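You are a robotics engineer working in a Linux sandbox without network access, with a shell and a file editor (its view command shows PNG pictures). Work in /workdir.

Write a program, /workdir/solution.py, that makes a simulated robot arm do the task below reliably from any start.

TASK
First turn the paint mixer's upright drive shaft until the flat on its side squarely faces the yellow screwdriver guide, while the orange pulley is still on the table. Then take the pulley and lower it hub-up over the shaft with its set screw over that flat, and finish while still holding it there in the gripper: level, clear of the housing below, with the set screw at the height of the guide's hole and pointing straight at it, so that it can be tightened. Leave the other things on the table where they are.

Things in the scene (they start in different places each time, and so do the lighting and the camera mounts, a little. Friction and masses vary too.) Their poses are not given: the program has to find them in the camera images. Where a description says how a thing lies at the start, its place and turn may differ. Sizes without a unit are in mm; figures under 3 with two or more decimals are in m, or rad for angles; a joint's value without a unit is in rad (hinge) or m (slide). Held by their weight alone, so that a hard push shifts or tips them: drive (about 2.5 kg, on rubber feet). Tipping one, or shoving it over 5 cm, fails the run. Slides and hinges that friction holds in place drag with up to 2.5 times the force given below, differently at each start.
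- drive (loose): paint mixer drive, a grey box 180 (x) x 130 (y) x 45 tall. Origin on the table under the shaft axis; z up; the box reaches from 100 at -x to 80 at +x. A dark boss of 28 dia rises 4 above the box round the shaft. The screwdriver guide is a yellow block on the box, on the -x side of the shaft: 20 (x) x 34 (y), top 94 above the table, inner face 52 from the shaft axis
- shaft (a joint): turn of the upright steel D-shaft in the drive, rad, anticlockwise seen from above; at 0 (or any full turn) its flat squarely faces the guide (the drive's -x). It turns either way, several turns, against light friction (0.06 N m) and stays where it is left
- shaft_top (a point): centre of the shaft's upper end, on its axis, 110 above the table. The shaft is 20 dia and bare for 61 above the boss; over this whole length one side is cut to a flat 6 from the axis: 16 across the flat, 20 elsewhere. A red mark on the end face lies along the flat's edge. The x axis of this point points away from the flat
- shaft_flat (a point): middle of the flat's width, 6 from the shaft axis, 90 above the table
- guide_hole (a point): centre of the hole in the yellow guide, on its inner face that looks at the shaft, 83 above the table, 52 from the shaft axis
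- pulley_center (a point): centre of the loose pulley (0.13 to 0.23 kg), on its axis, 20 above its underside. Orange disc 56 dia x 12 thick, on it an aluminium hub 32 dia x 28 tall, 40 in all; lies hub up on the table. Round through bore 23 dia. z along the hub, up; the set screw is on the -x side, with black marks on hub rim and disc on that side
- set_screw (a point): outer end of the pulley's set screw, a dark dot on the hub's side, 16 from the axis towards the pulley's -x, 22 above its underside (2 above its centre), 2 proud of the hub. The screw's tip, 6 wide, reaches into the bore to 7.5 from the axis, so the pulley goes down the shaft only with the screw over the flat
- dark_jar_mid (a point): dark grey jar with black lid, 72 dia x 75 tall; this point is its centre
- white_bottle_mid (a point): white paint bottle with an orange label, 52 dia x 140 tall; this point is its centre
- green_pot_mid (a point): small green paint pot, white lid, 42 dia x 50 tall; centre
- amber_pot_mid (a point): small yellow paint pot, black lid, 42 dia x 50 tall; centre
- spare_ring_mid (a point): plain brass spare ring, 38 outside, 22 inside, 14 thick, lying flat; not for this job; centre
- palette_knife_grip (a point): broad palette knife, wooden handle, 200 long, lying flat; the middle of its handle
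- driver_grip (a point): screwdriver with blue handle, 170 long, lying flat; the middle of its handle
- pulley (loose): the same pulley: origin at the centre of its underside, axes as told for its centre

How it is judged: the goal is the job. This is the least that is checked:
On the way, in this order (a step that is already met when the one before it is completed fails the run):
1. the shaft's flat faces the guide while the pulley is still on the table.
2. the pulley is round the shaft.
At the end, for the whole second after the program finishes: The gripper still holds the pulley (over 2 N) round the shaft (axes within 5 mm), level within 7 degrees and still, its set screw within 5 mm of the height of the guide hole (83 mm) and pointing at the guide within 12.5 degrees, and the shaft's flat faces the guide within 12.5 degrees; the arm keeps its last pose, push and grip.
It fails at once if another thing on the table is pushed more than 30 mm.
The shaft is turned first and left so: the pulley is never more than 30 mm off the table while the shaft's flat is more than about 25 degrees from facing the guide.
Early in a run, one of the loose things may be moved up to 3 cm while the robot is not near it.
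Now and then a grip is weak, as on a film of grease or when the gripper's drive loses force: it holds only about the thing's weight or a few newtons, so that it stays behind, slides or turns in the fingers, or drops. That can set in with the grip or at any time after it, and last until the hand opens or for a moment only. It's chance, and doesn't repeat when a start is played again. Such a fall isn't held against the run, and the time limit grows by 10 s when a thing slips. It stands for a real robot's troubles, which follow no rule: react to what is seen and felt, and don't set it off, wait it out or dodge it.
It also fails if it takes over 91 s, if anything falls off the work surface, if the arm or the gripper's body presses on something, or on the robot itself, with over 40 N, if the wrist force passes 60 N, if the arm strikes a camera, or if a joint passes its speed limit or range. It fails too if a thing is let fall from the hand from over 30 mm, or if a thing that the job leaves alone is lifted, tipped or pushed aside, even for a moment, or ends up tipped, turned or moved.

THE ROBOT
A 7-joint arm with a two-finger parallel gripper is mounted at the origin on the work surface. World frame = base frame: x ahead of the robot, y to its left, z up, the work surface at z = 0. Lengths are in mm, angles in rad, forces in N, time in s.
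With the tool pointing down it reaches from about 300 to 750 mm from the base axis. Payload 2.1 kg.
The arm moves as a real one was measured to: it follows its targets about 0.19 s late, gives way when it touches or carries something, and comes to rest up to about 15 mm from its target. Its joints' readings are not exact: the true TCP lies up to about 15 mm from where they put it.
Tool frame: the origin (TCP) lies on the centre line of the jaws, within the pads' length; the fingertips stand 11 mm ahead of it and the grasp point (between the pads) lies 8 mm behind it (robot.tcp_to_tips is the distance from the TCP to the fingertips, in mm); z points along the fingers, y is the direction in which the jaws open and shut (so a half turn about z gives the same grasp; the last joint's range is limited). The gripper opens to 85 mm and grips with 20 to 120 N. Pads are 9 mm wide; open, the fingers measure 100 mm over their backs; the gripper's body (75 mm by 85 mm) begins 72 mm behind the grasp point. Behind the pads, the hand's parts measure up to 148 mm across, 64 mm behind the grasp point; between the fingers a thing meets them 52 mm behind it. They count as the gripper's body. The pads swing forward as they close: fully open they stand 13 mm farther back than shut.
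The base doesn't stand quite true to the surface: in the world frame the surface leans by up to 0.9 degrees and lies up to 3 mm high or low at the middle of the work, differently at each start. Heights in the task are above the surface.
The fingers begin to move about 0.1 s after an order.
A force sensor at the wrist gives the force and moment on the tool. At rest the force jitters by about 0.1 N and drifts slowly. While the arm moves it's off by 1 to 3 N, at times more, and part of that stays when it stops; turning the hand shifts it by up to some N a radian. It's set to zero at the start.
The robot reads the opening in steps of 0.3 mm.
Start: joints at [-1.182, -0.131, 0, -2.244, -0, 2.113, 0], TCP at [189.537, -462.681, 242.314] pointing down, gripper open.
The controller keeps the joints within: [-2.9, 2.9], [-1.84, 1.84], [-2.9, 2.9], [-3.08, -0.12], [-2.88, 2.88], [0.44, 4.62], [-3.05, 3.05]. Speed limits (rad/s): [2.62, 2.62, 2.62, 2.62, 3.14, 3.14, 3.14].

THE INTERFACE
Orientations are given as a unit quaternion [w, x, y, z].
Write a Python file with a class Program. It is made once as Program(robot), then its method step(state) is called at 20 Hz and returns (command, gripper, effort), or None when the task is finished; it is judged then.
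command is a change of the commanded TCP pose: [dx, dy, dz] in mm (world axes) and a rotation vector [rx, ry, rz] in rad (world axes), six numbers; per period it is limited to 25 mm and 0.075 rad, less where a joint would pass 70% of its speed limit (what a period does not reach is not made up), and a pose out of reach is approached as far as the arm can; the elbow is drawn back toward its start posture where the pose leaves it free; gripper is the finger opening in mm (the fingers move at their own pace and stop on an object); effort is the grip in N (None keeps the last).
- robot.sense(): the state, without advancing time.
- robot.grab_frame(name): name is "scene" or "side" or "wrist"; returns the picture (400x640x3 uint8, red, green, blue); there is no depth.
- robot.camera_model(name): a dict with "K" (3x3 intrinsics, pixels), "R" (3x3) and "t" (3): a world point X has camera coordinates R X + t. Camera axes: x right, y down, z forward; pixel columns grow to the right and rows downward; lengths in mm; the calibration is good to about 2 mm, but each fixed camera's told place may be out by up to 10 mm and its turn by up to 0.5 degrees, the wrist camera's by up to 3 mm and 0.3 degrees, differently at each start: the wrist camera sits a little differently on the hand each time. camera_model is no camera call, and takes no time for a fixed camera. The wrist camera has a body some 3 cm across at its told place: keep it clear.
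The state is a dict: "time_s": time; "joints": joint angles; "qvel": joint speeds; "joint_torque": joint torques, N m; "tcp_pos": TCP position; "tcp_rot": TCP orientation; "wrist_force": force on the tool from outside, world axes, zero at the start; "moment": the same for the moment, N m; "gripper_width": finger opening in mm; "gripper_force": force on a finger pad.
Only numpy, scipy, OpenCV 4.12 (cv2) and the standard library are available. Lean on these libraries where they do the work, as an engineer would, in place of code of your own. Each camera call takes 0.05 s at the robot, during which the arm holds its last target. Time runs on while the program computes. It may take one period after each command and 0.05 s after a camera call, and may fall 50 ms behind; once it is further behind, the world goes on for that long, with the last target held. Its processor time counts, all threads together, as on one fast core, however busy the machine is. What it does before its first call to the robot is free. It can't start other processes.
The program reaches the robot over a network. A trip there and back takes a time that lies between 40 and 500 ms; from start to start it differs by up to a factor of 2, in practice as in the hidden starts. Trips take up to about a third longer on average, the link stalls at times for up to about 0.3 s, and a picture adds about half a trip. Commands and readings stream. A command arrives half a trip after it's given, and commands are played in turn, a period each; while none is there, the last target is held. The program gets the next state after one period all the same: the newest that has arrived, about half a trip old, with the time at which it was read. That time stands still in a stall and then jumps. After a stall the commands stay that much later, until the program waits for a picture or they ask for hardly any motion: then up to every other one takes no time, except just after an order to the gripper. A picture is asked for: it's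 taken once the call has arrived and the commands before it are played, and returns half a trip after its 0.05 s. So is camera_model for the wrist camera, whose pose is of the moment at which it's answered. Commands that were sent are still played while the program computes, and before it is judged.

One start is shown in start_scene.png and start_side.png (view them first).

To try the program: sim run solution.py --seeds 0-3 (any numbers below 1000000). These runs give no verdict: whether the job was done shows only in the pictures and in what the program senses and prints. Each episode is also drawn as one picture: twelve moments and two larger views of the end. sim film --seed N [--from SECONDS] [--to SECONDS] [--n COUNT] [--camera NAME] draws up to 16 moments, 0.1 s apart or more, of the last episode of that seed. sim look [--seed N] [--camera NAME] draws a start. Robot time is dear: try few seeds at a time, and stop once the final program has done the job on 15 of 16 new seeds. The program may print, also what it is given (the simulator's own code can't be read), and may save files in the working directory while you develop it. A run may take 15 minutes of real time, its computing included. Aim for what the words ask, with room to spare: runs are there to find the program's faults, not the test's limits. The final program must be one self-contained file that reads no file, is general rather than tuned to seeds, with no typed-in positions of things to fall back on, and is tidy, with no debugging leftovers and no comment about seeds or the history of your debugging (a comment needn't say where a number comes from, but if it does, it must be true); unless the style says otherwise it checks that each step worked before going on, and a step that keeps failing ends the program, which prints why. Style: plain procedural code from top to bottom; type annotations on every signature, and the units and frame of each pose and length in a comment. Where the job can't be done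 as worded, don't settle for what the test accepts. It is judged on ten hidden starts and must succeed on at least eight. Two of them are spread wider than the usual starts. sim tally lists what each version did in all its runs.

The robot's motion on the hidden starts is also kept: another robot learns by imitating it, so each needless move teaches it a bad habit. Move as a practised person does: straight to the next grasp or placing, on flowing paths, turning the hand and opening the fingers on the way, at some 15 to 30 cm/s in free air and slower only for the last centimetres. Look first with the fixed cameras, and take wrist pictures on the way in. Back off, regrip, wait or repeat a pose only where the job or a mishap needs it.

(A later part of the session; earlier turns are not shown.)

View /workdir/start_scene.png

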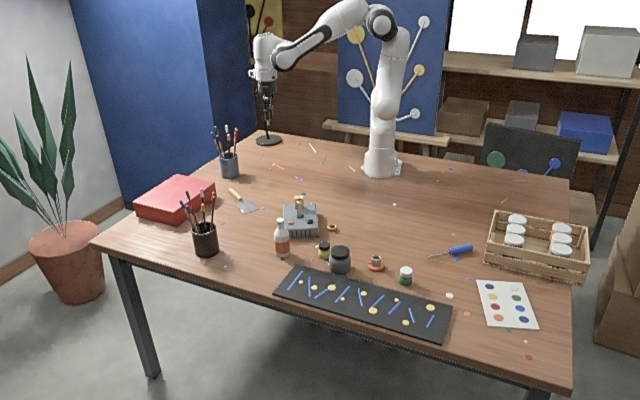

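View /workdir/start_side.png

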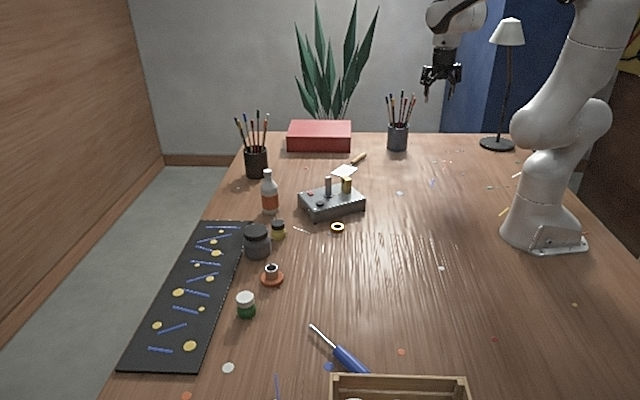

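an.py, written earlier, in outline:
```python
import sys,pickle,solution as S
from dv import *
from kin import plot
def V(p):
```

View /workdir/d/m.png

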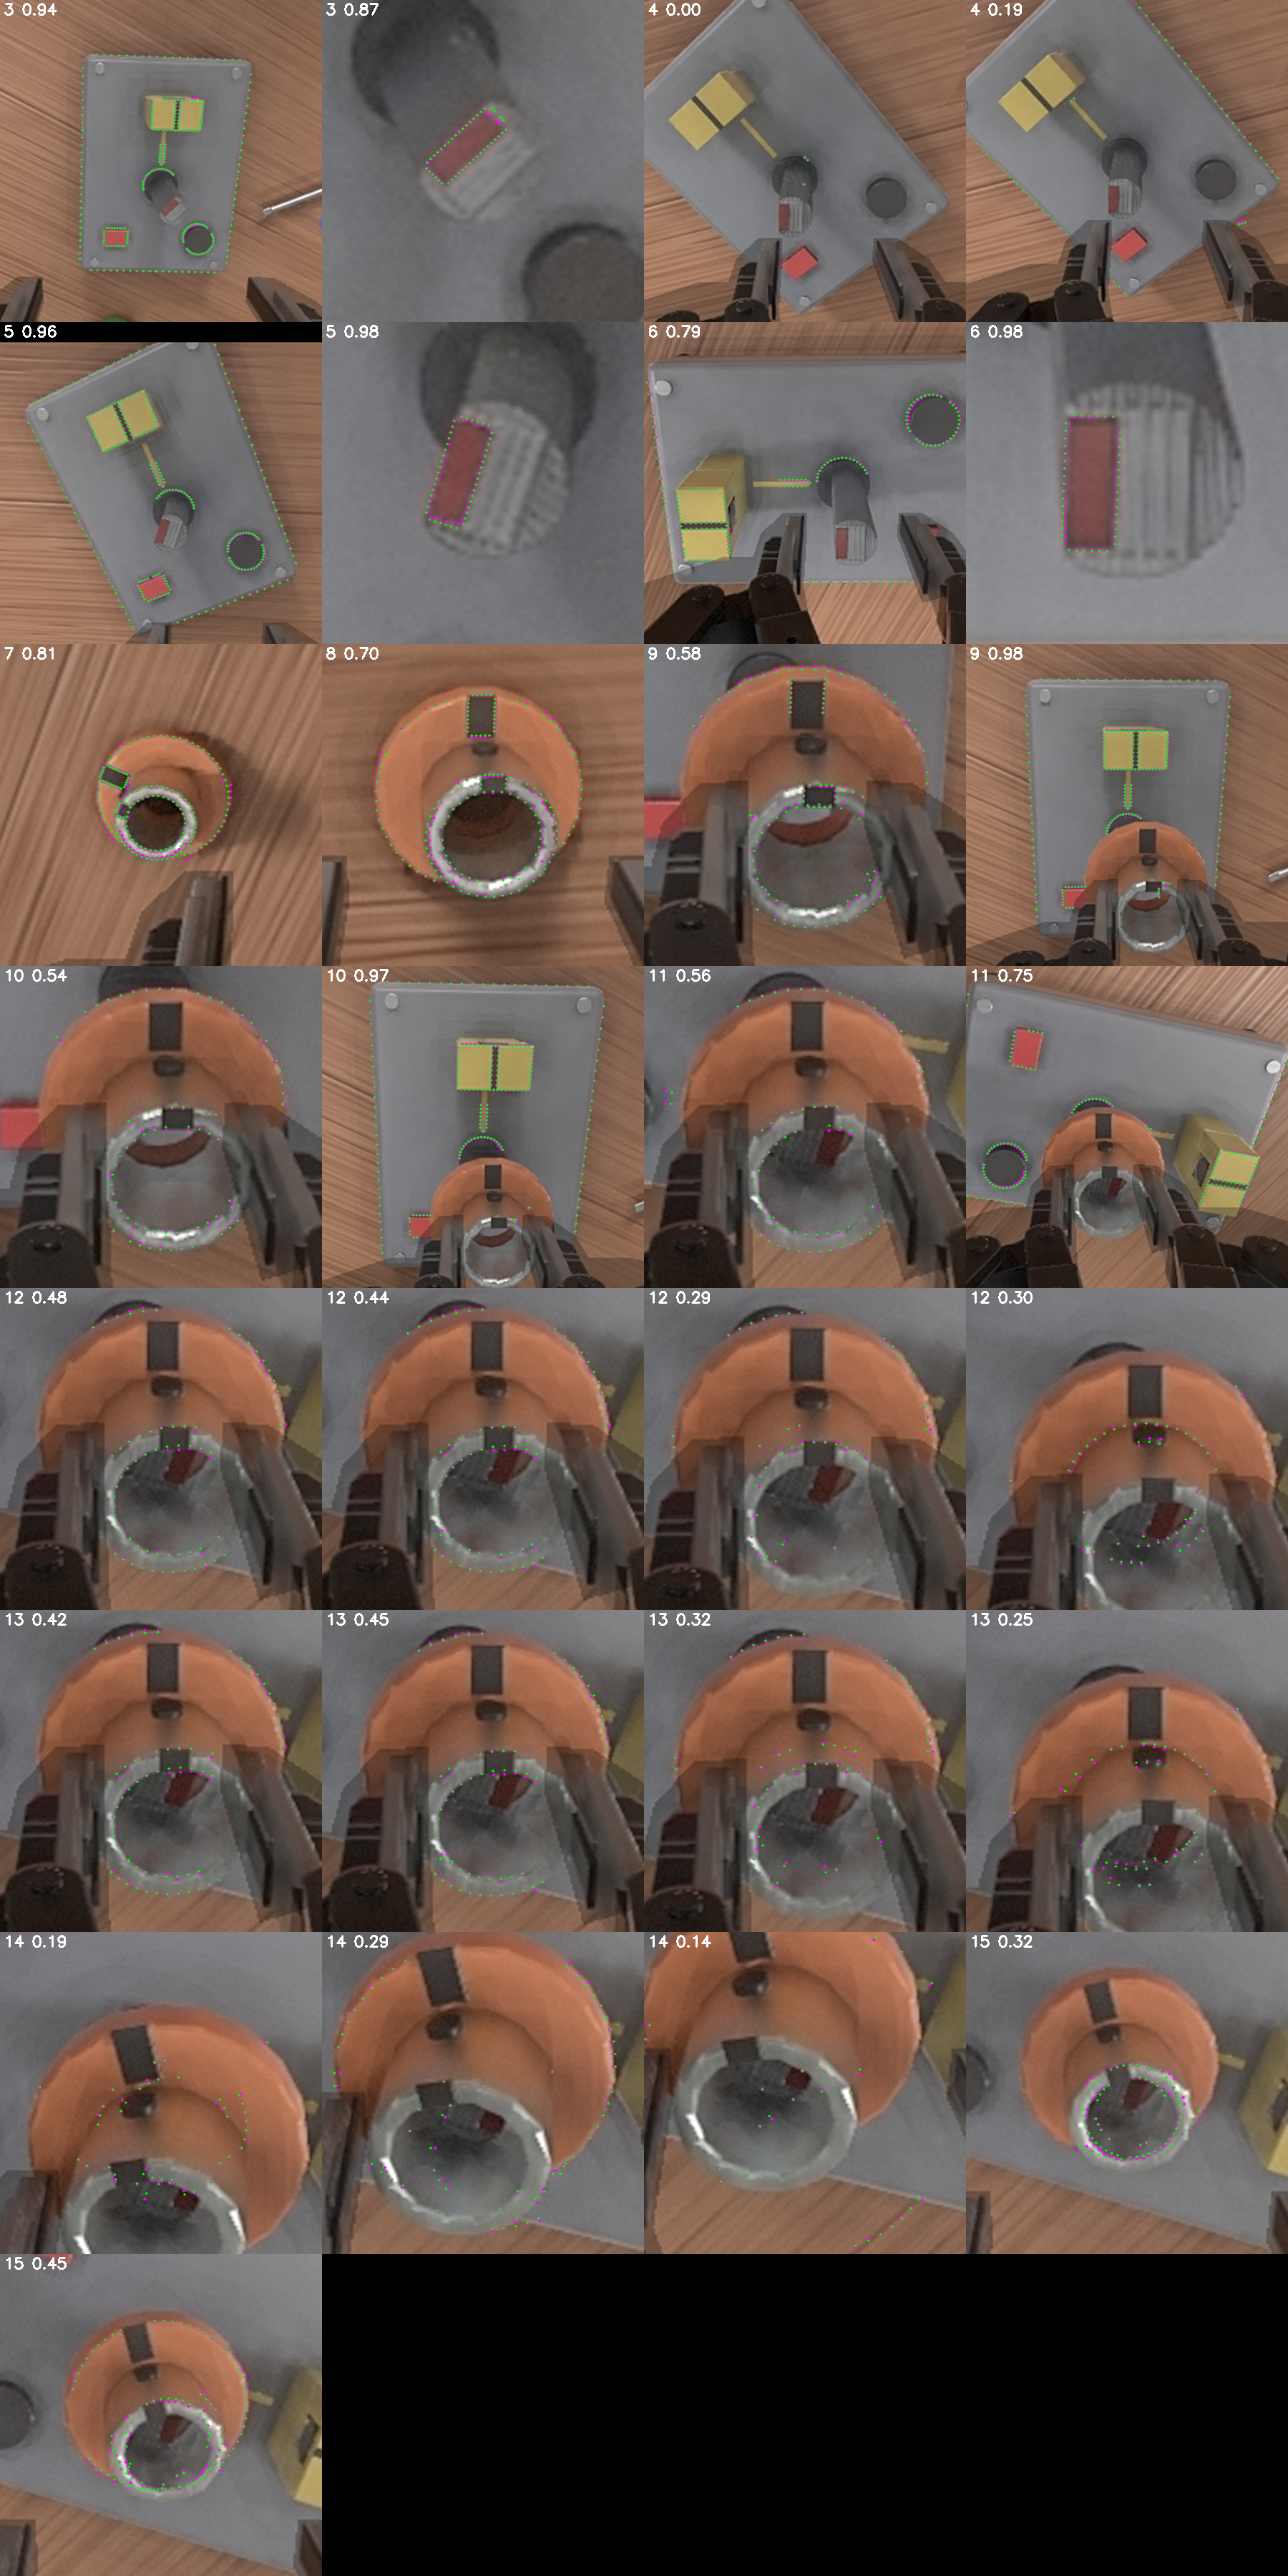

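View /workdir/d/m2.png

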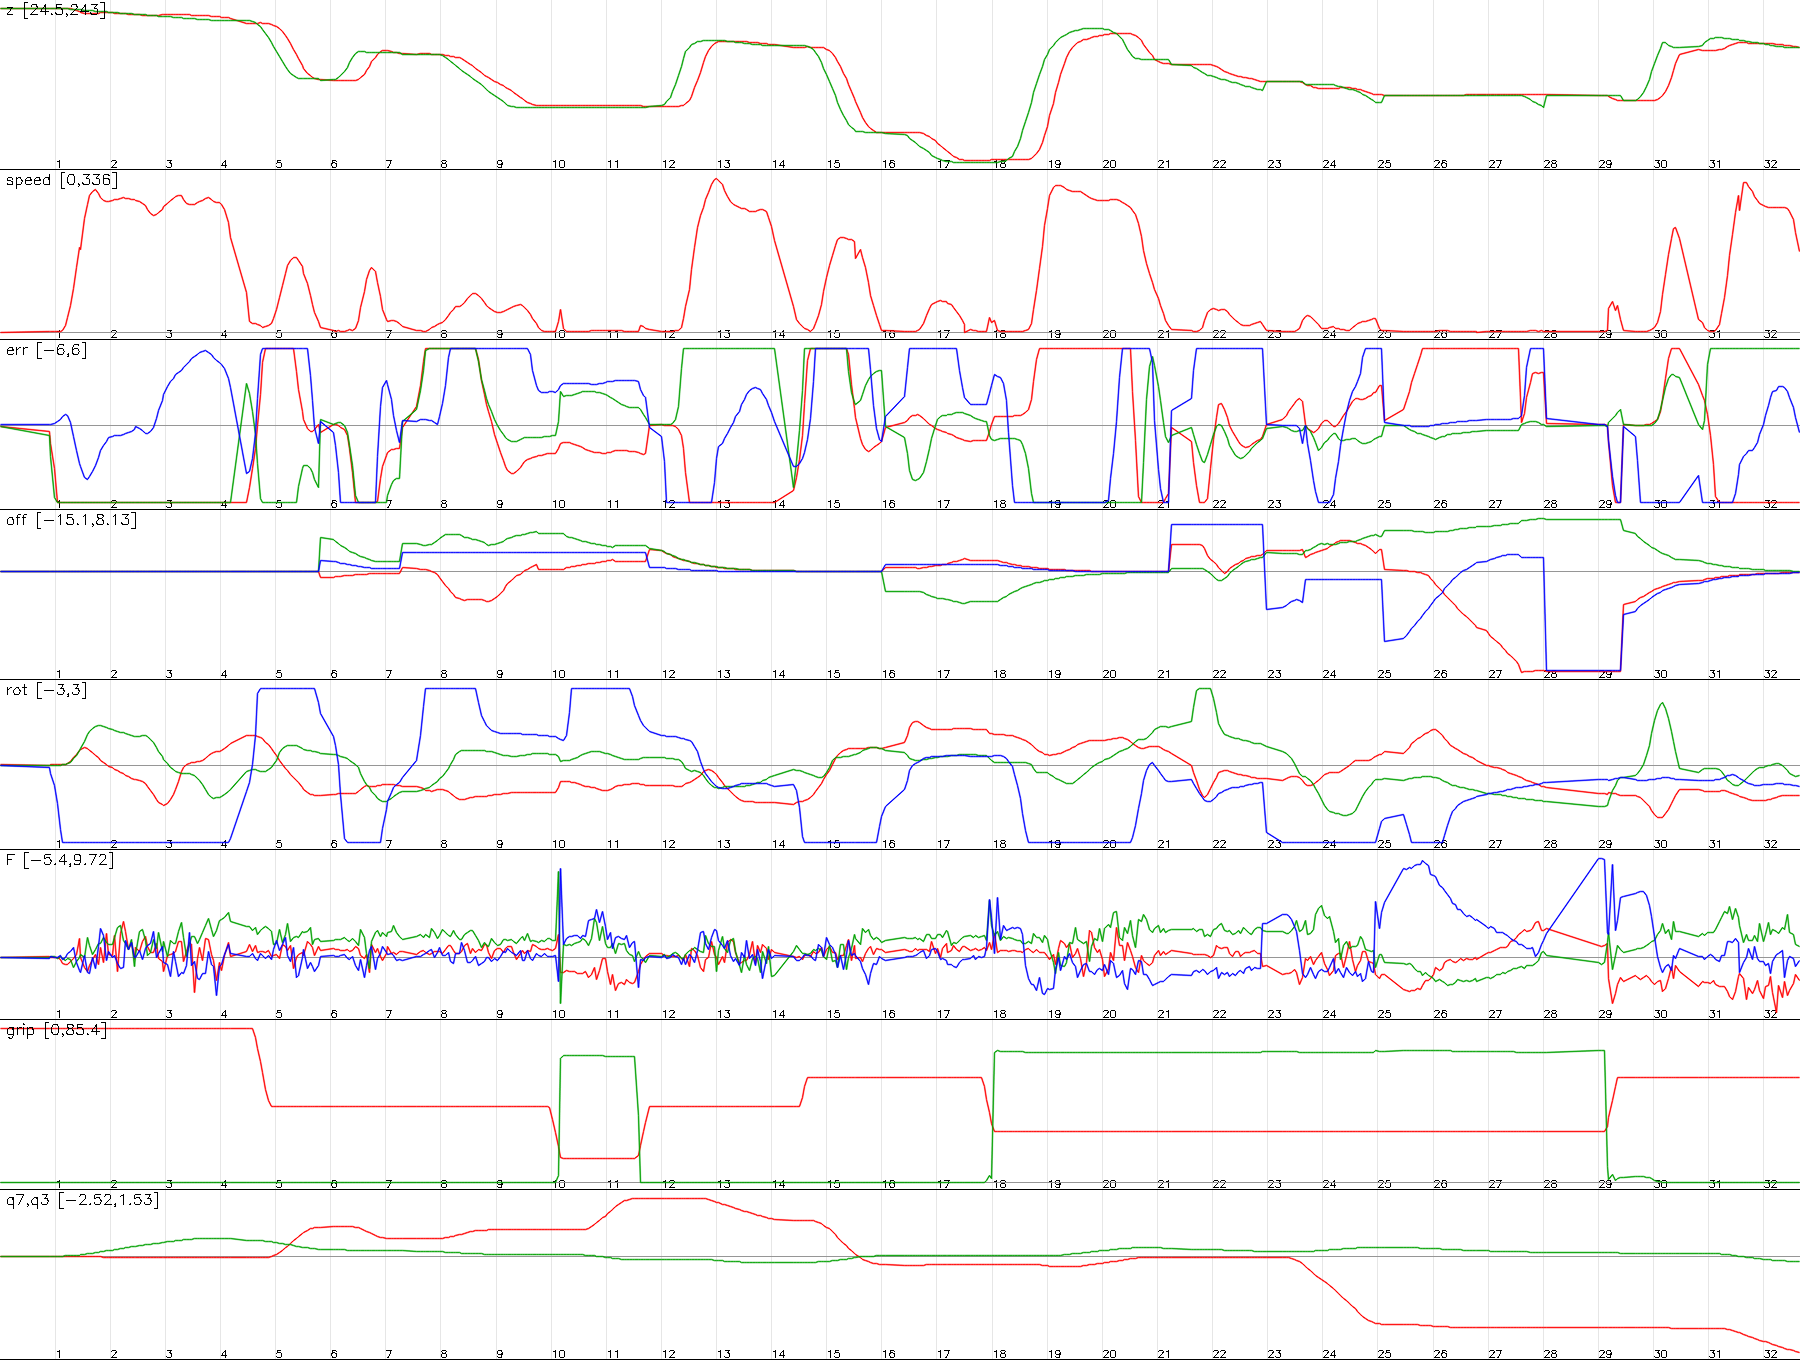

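```bash
cd /workdir; python3 - <<'E'
s=open('an.py').read()
s=s.replace("    tile(I,4)","    tile(I[int(sys.argv[2]):int(sys.argv[3])] if len(sys.argv)>2 else I[:20],4)")
open('an.py','w').write(s)
E
python3 an.py 0 6 18 | head -28
```

View /workdir/d/m.png

View /workdir/d/m2.png

```text
2 0.0 FINGER_EDGES [ 0.34 -1.27 -3.84 -0.01 -0.01 -0.05] 0.83 
3 4.17 DRIVE_EDGES [633.52 284.62   3.81  -0.9   -1.34   4.08] 0.89 [630.82 286.16 113.77]
3 4.17 SHAFT_EDGES [  1.39   0.06 109.88   0.    -0.   120.59] 1.0 
4 5.88 DRIVE_EDGES [633.05 285.75   6.96  -1.27  -1.87   4.14] 0.91 [629.3  287.92 116.87]
4 5.88 SHAFT_EDGES [  1.39  -0.09 109.65   0.     0.   120.2 ] 1.0 
5 10.06 DRIVE_EDGES [629.79 286.3    8.12  -0.15  -1.19   4.54] 0.73 [627.49 286.39 118.1 ]
5 10.06 SHAFT_EDGES [  0.36  -0.82 109.95   0.    -0.     2.68] 0.87 
6 12.76 PULLEY_EDGES [ 599.25 -279.8    -1.08   -0.13   -0.09    0.  ] 0.83 
6 12.76 MARKED_PULLEY_EDGES [ 599.3  -279.71   -0.92    0.22   -0.14 -111.99] 0.82 
7 14.37 PULLEY_EDGES [ 598.46 -273.95    0.39    0.46   -0.06 -111.99] 0.71 
7 14.37 MARKED_PULLEY_EDGES [ 598.49 -273.87    0.45    0.45   -0.06 -112.14] 0.73 
8 20.03 PULLEY_EDGES [620.71 280.5  140.13  -1.36  -2.33   3.88] 0.66 
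8 20.03 MARKED_PULLEY_EDGES [620.36 280.21 140.17  -2.3   -1.82   2.94] 0.74 
8 20.03 DRIVE_EDGES [633.63 284.68   7.54  -0.94  -1.77   4.19] 0.92 [630.12 286.23 117.47]
9 21.67 PULLEY_EDGES [631.93 284.98 116.51  -2.23  -1.27   3.64] 0.63 
9 21.67 MARKED_PULLEY_EDGES [631.68 284.91 116.85  -2.38  -1.22   3.63] 0.73 
9 21.67 DRIVE_EDGES [632.9  285.94   7.23  -0.78  -1.77   4.11] 0.96 [629.4  287.2  117.17]
10 23.09 PULLEY_EDGES [630.95 285.98 104.08  -2.09  -1.55   3.57] 0.46 
10 23.09 MARKED_PULLEY_EDGES [630.73 286.22 104.42  -2.09  -1.84   3.17] 0.53 
10 23.09 DRIVE_EDGES [631.83 286.17   7.22  -0.73  -1.61   4.15] 0.95 [628.65 287.35 117.17]
11 25.51 PULLEY_EDGES [630.1  285.86 105.89  -1.42  -2.66   3.68] 0.47 
11 25.51 MARKED_PULLEY_EDGES [630.35 286.32 105.35  -0.61  -2.59   2.  ] 0.5 
11 25.51 PULLEY_EDGES [631.65 287.08 101.4   -1.76  -2.91   3.69] 0.57 
11 25.51 MARKED_PULLEY_EDGES [631.66 287.2  101.41  -1.33  -2.95   3.42] 0.6 
11 25.51 DRIVE_EDGES [631.93 286.48   7.31  -0.72  -1.67   4.15] 0.97 [628.63 287.63 117.26]
12 27.88 PULLEY_EDGES [631.58 287.07 101.95  -1.54  -3.32   3.65] 0.57 
12 27.88 MARKED_PULLEY_EDGES [631.6  287.14 101.86  -1.54  -3.39   3.77] 0.59 
12 27.88 DRIVE_EDGES [631.83 286.46   7.46  -0.65  -1.6    4.16] 0.93 [628.68 287.48 117.41]
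```

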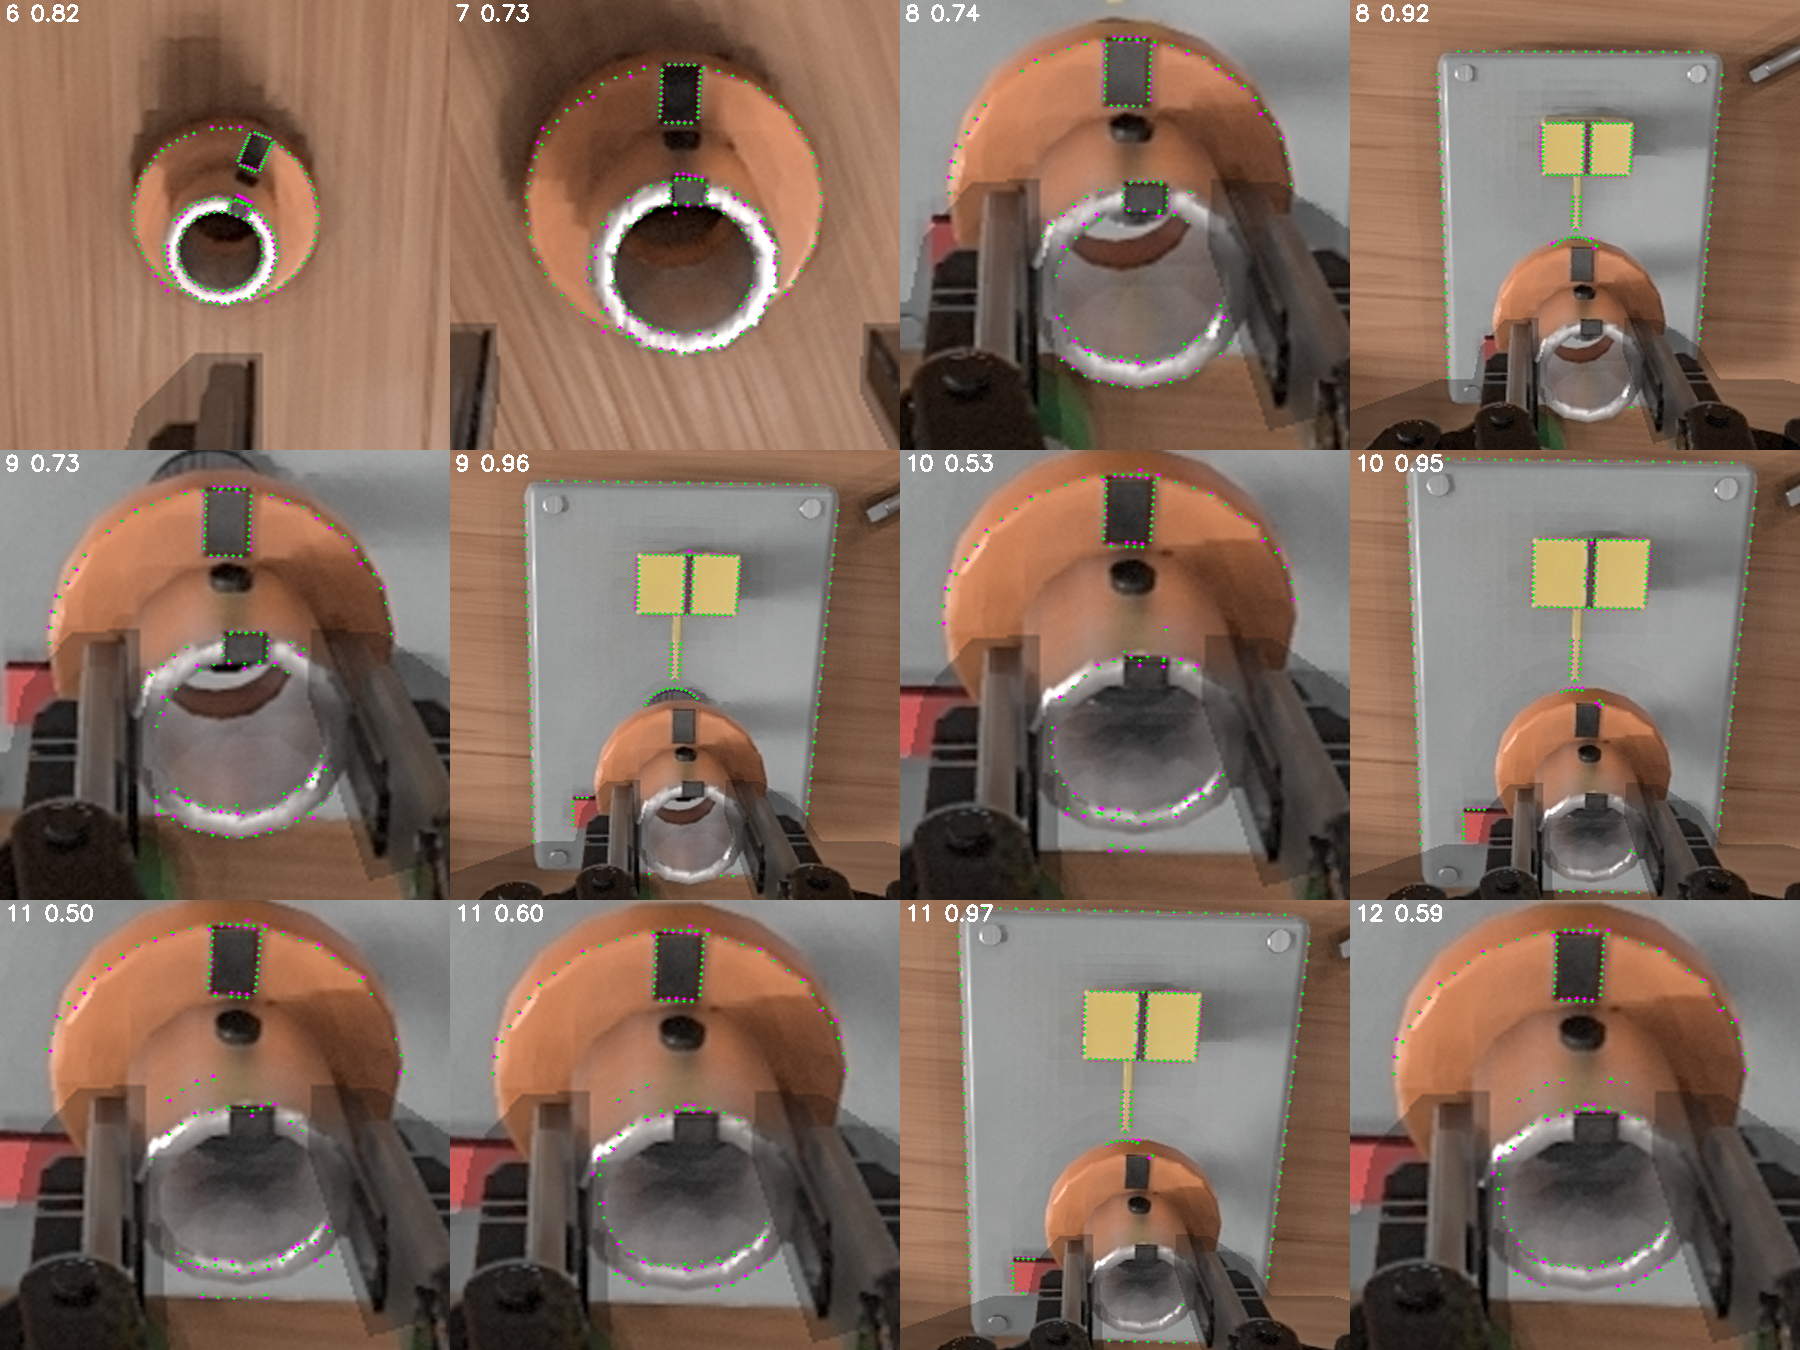

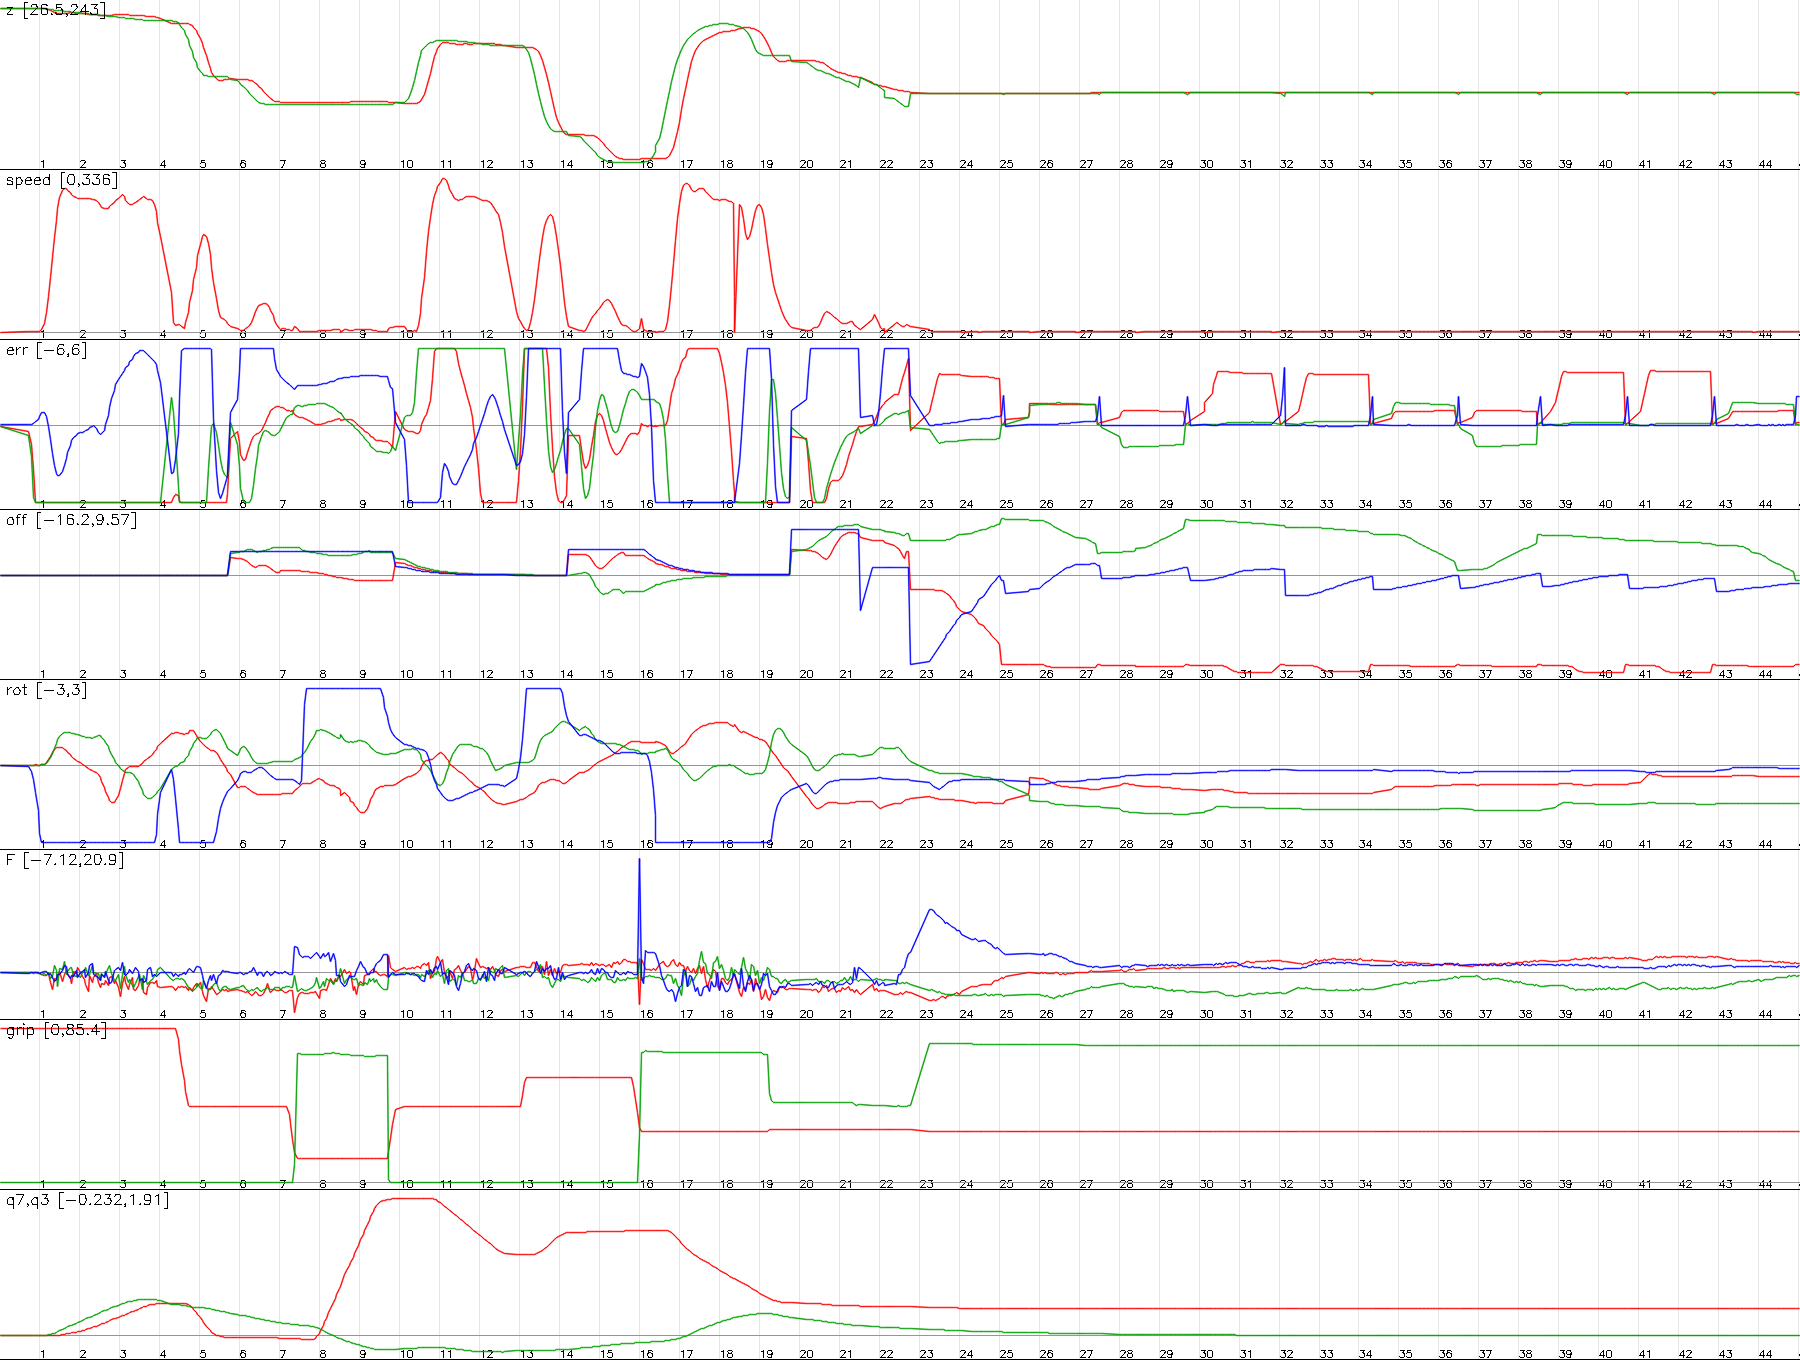

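```bash
cd /workdir; cp d/r0.pkl d/k0.pkl; cp d/r1.pkl d/k1.pkl; cat > a.py <<'E'
from an import *
I=[]
for f,i in(('k0',9),('k1',10),('k0',12)):
    L=pickle.load(open(f'd/{f}.pkl','rb'));im=L['pics'][i]['rgb'][185:345,270:430];y=cv2.cvtColor(im,cv2.COLOR_RGB2YCrCb).astype('f4')
    for a in(im,np.dstack([(y[...,0]-50)*1.8]*3),np.dstack([(y[...,1]-y[...,2])*2.5+20]*3)):
        I.append(cv2.resize(a.clip(0,255).astype('u1'),(640,640),interpolation=cv2.INTER_NEAREST))
tile(I,3)
E
python3 a.py
```

View /workdir/d/m.png

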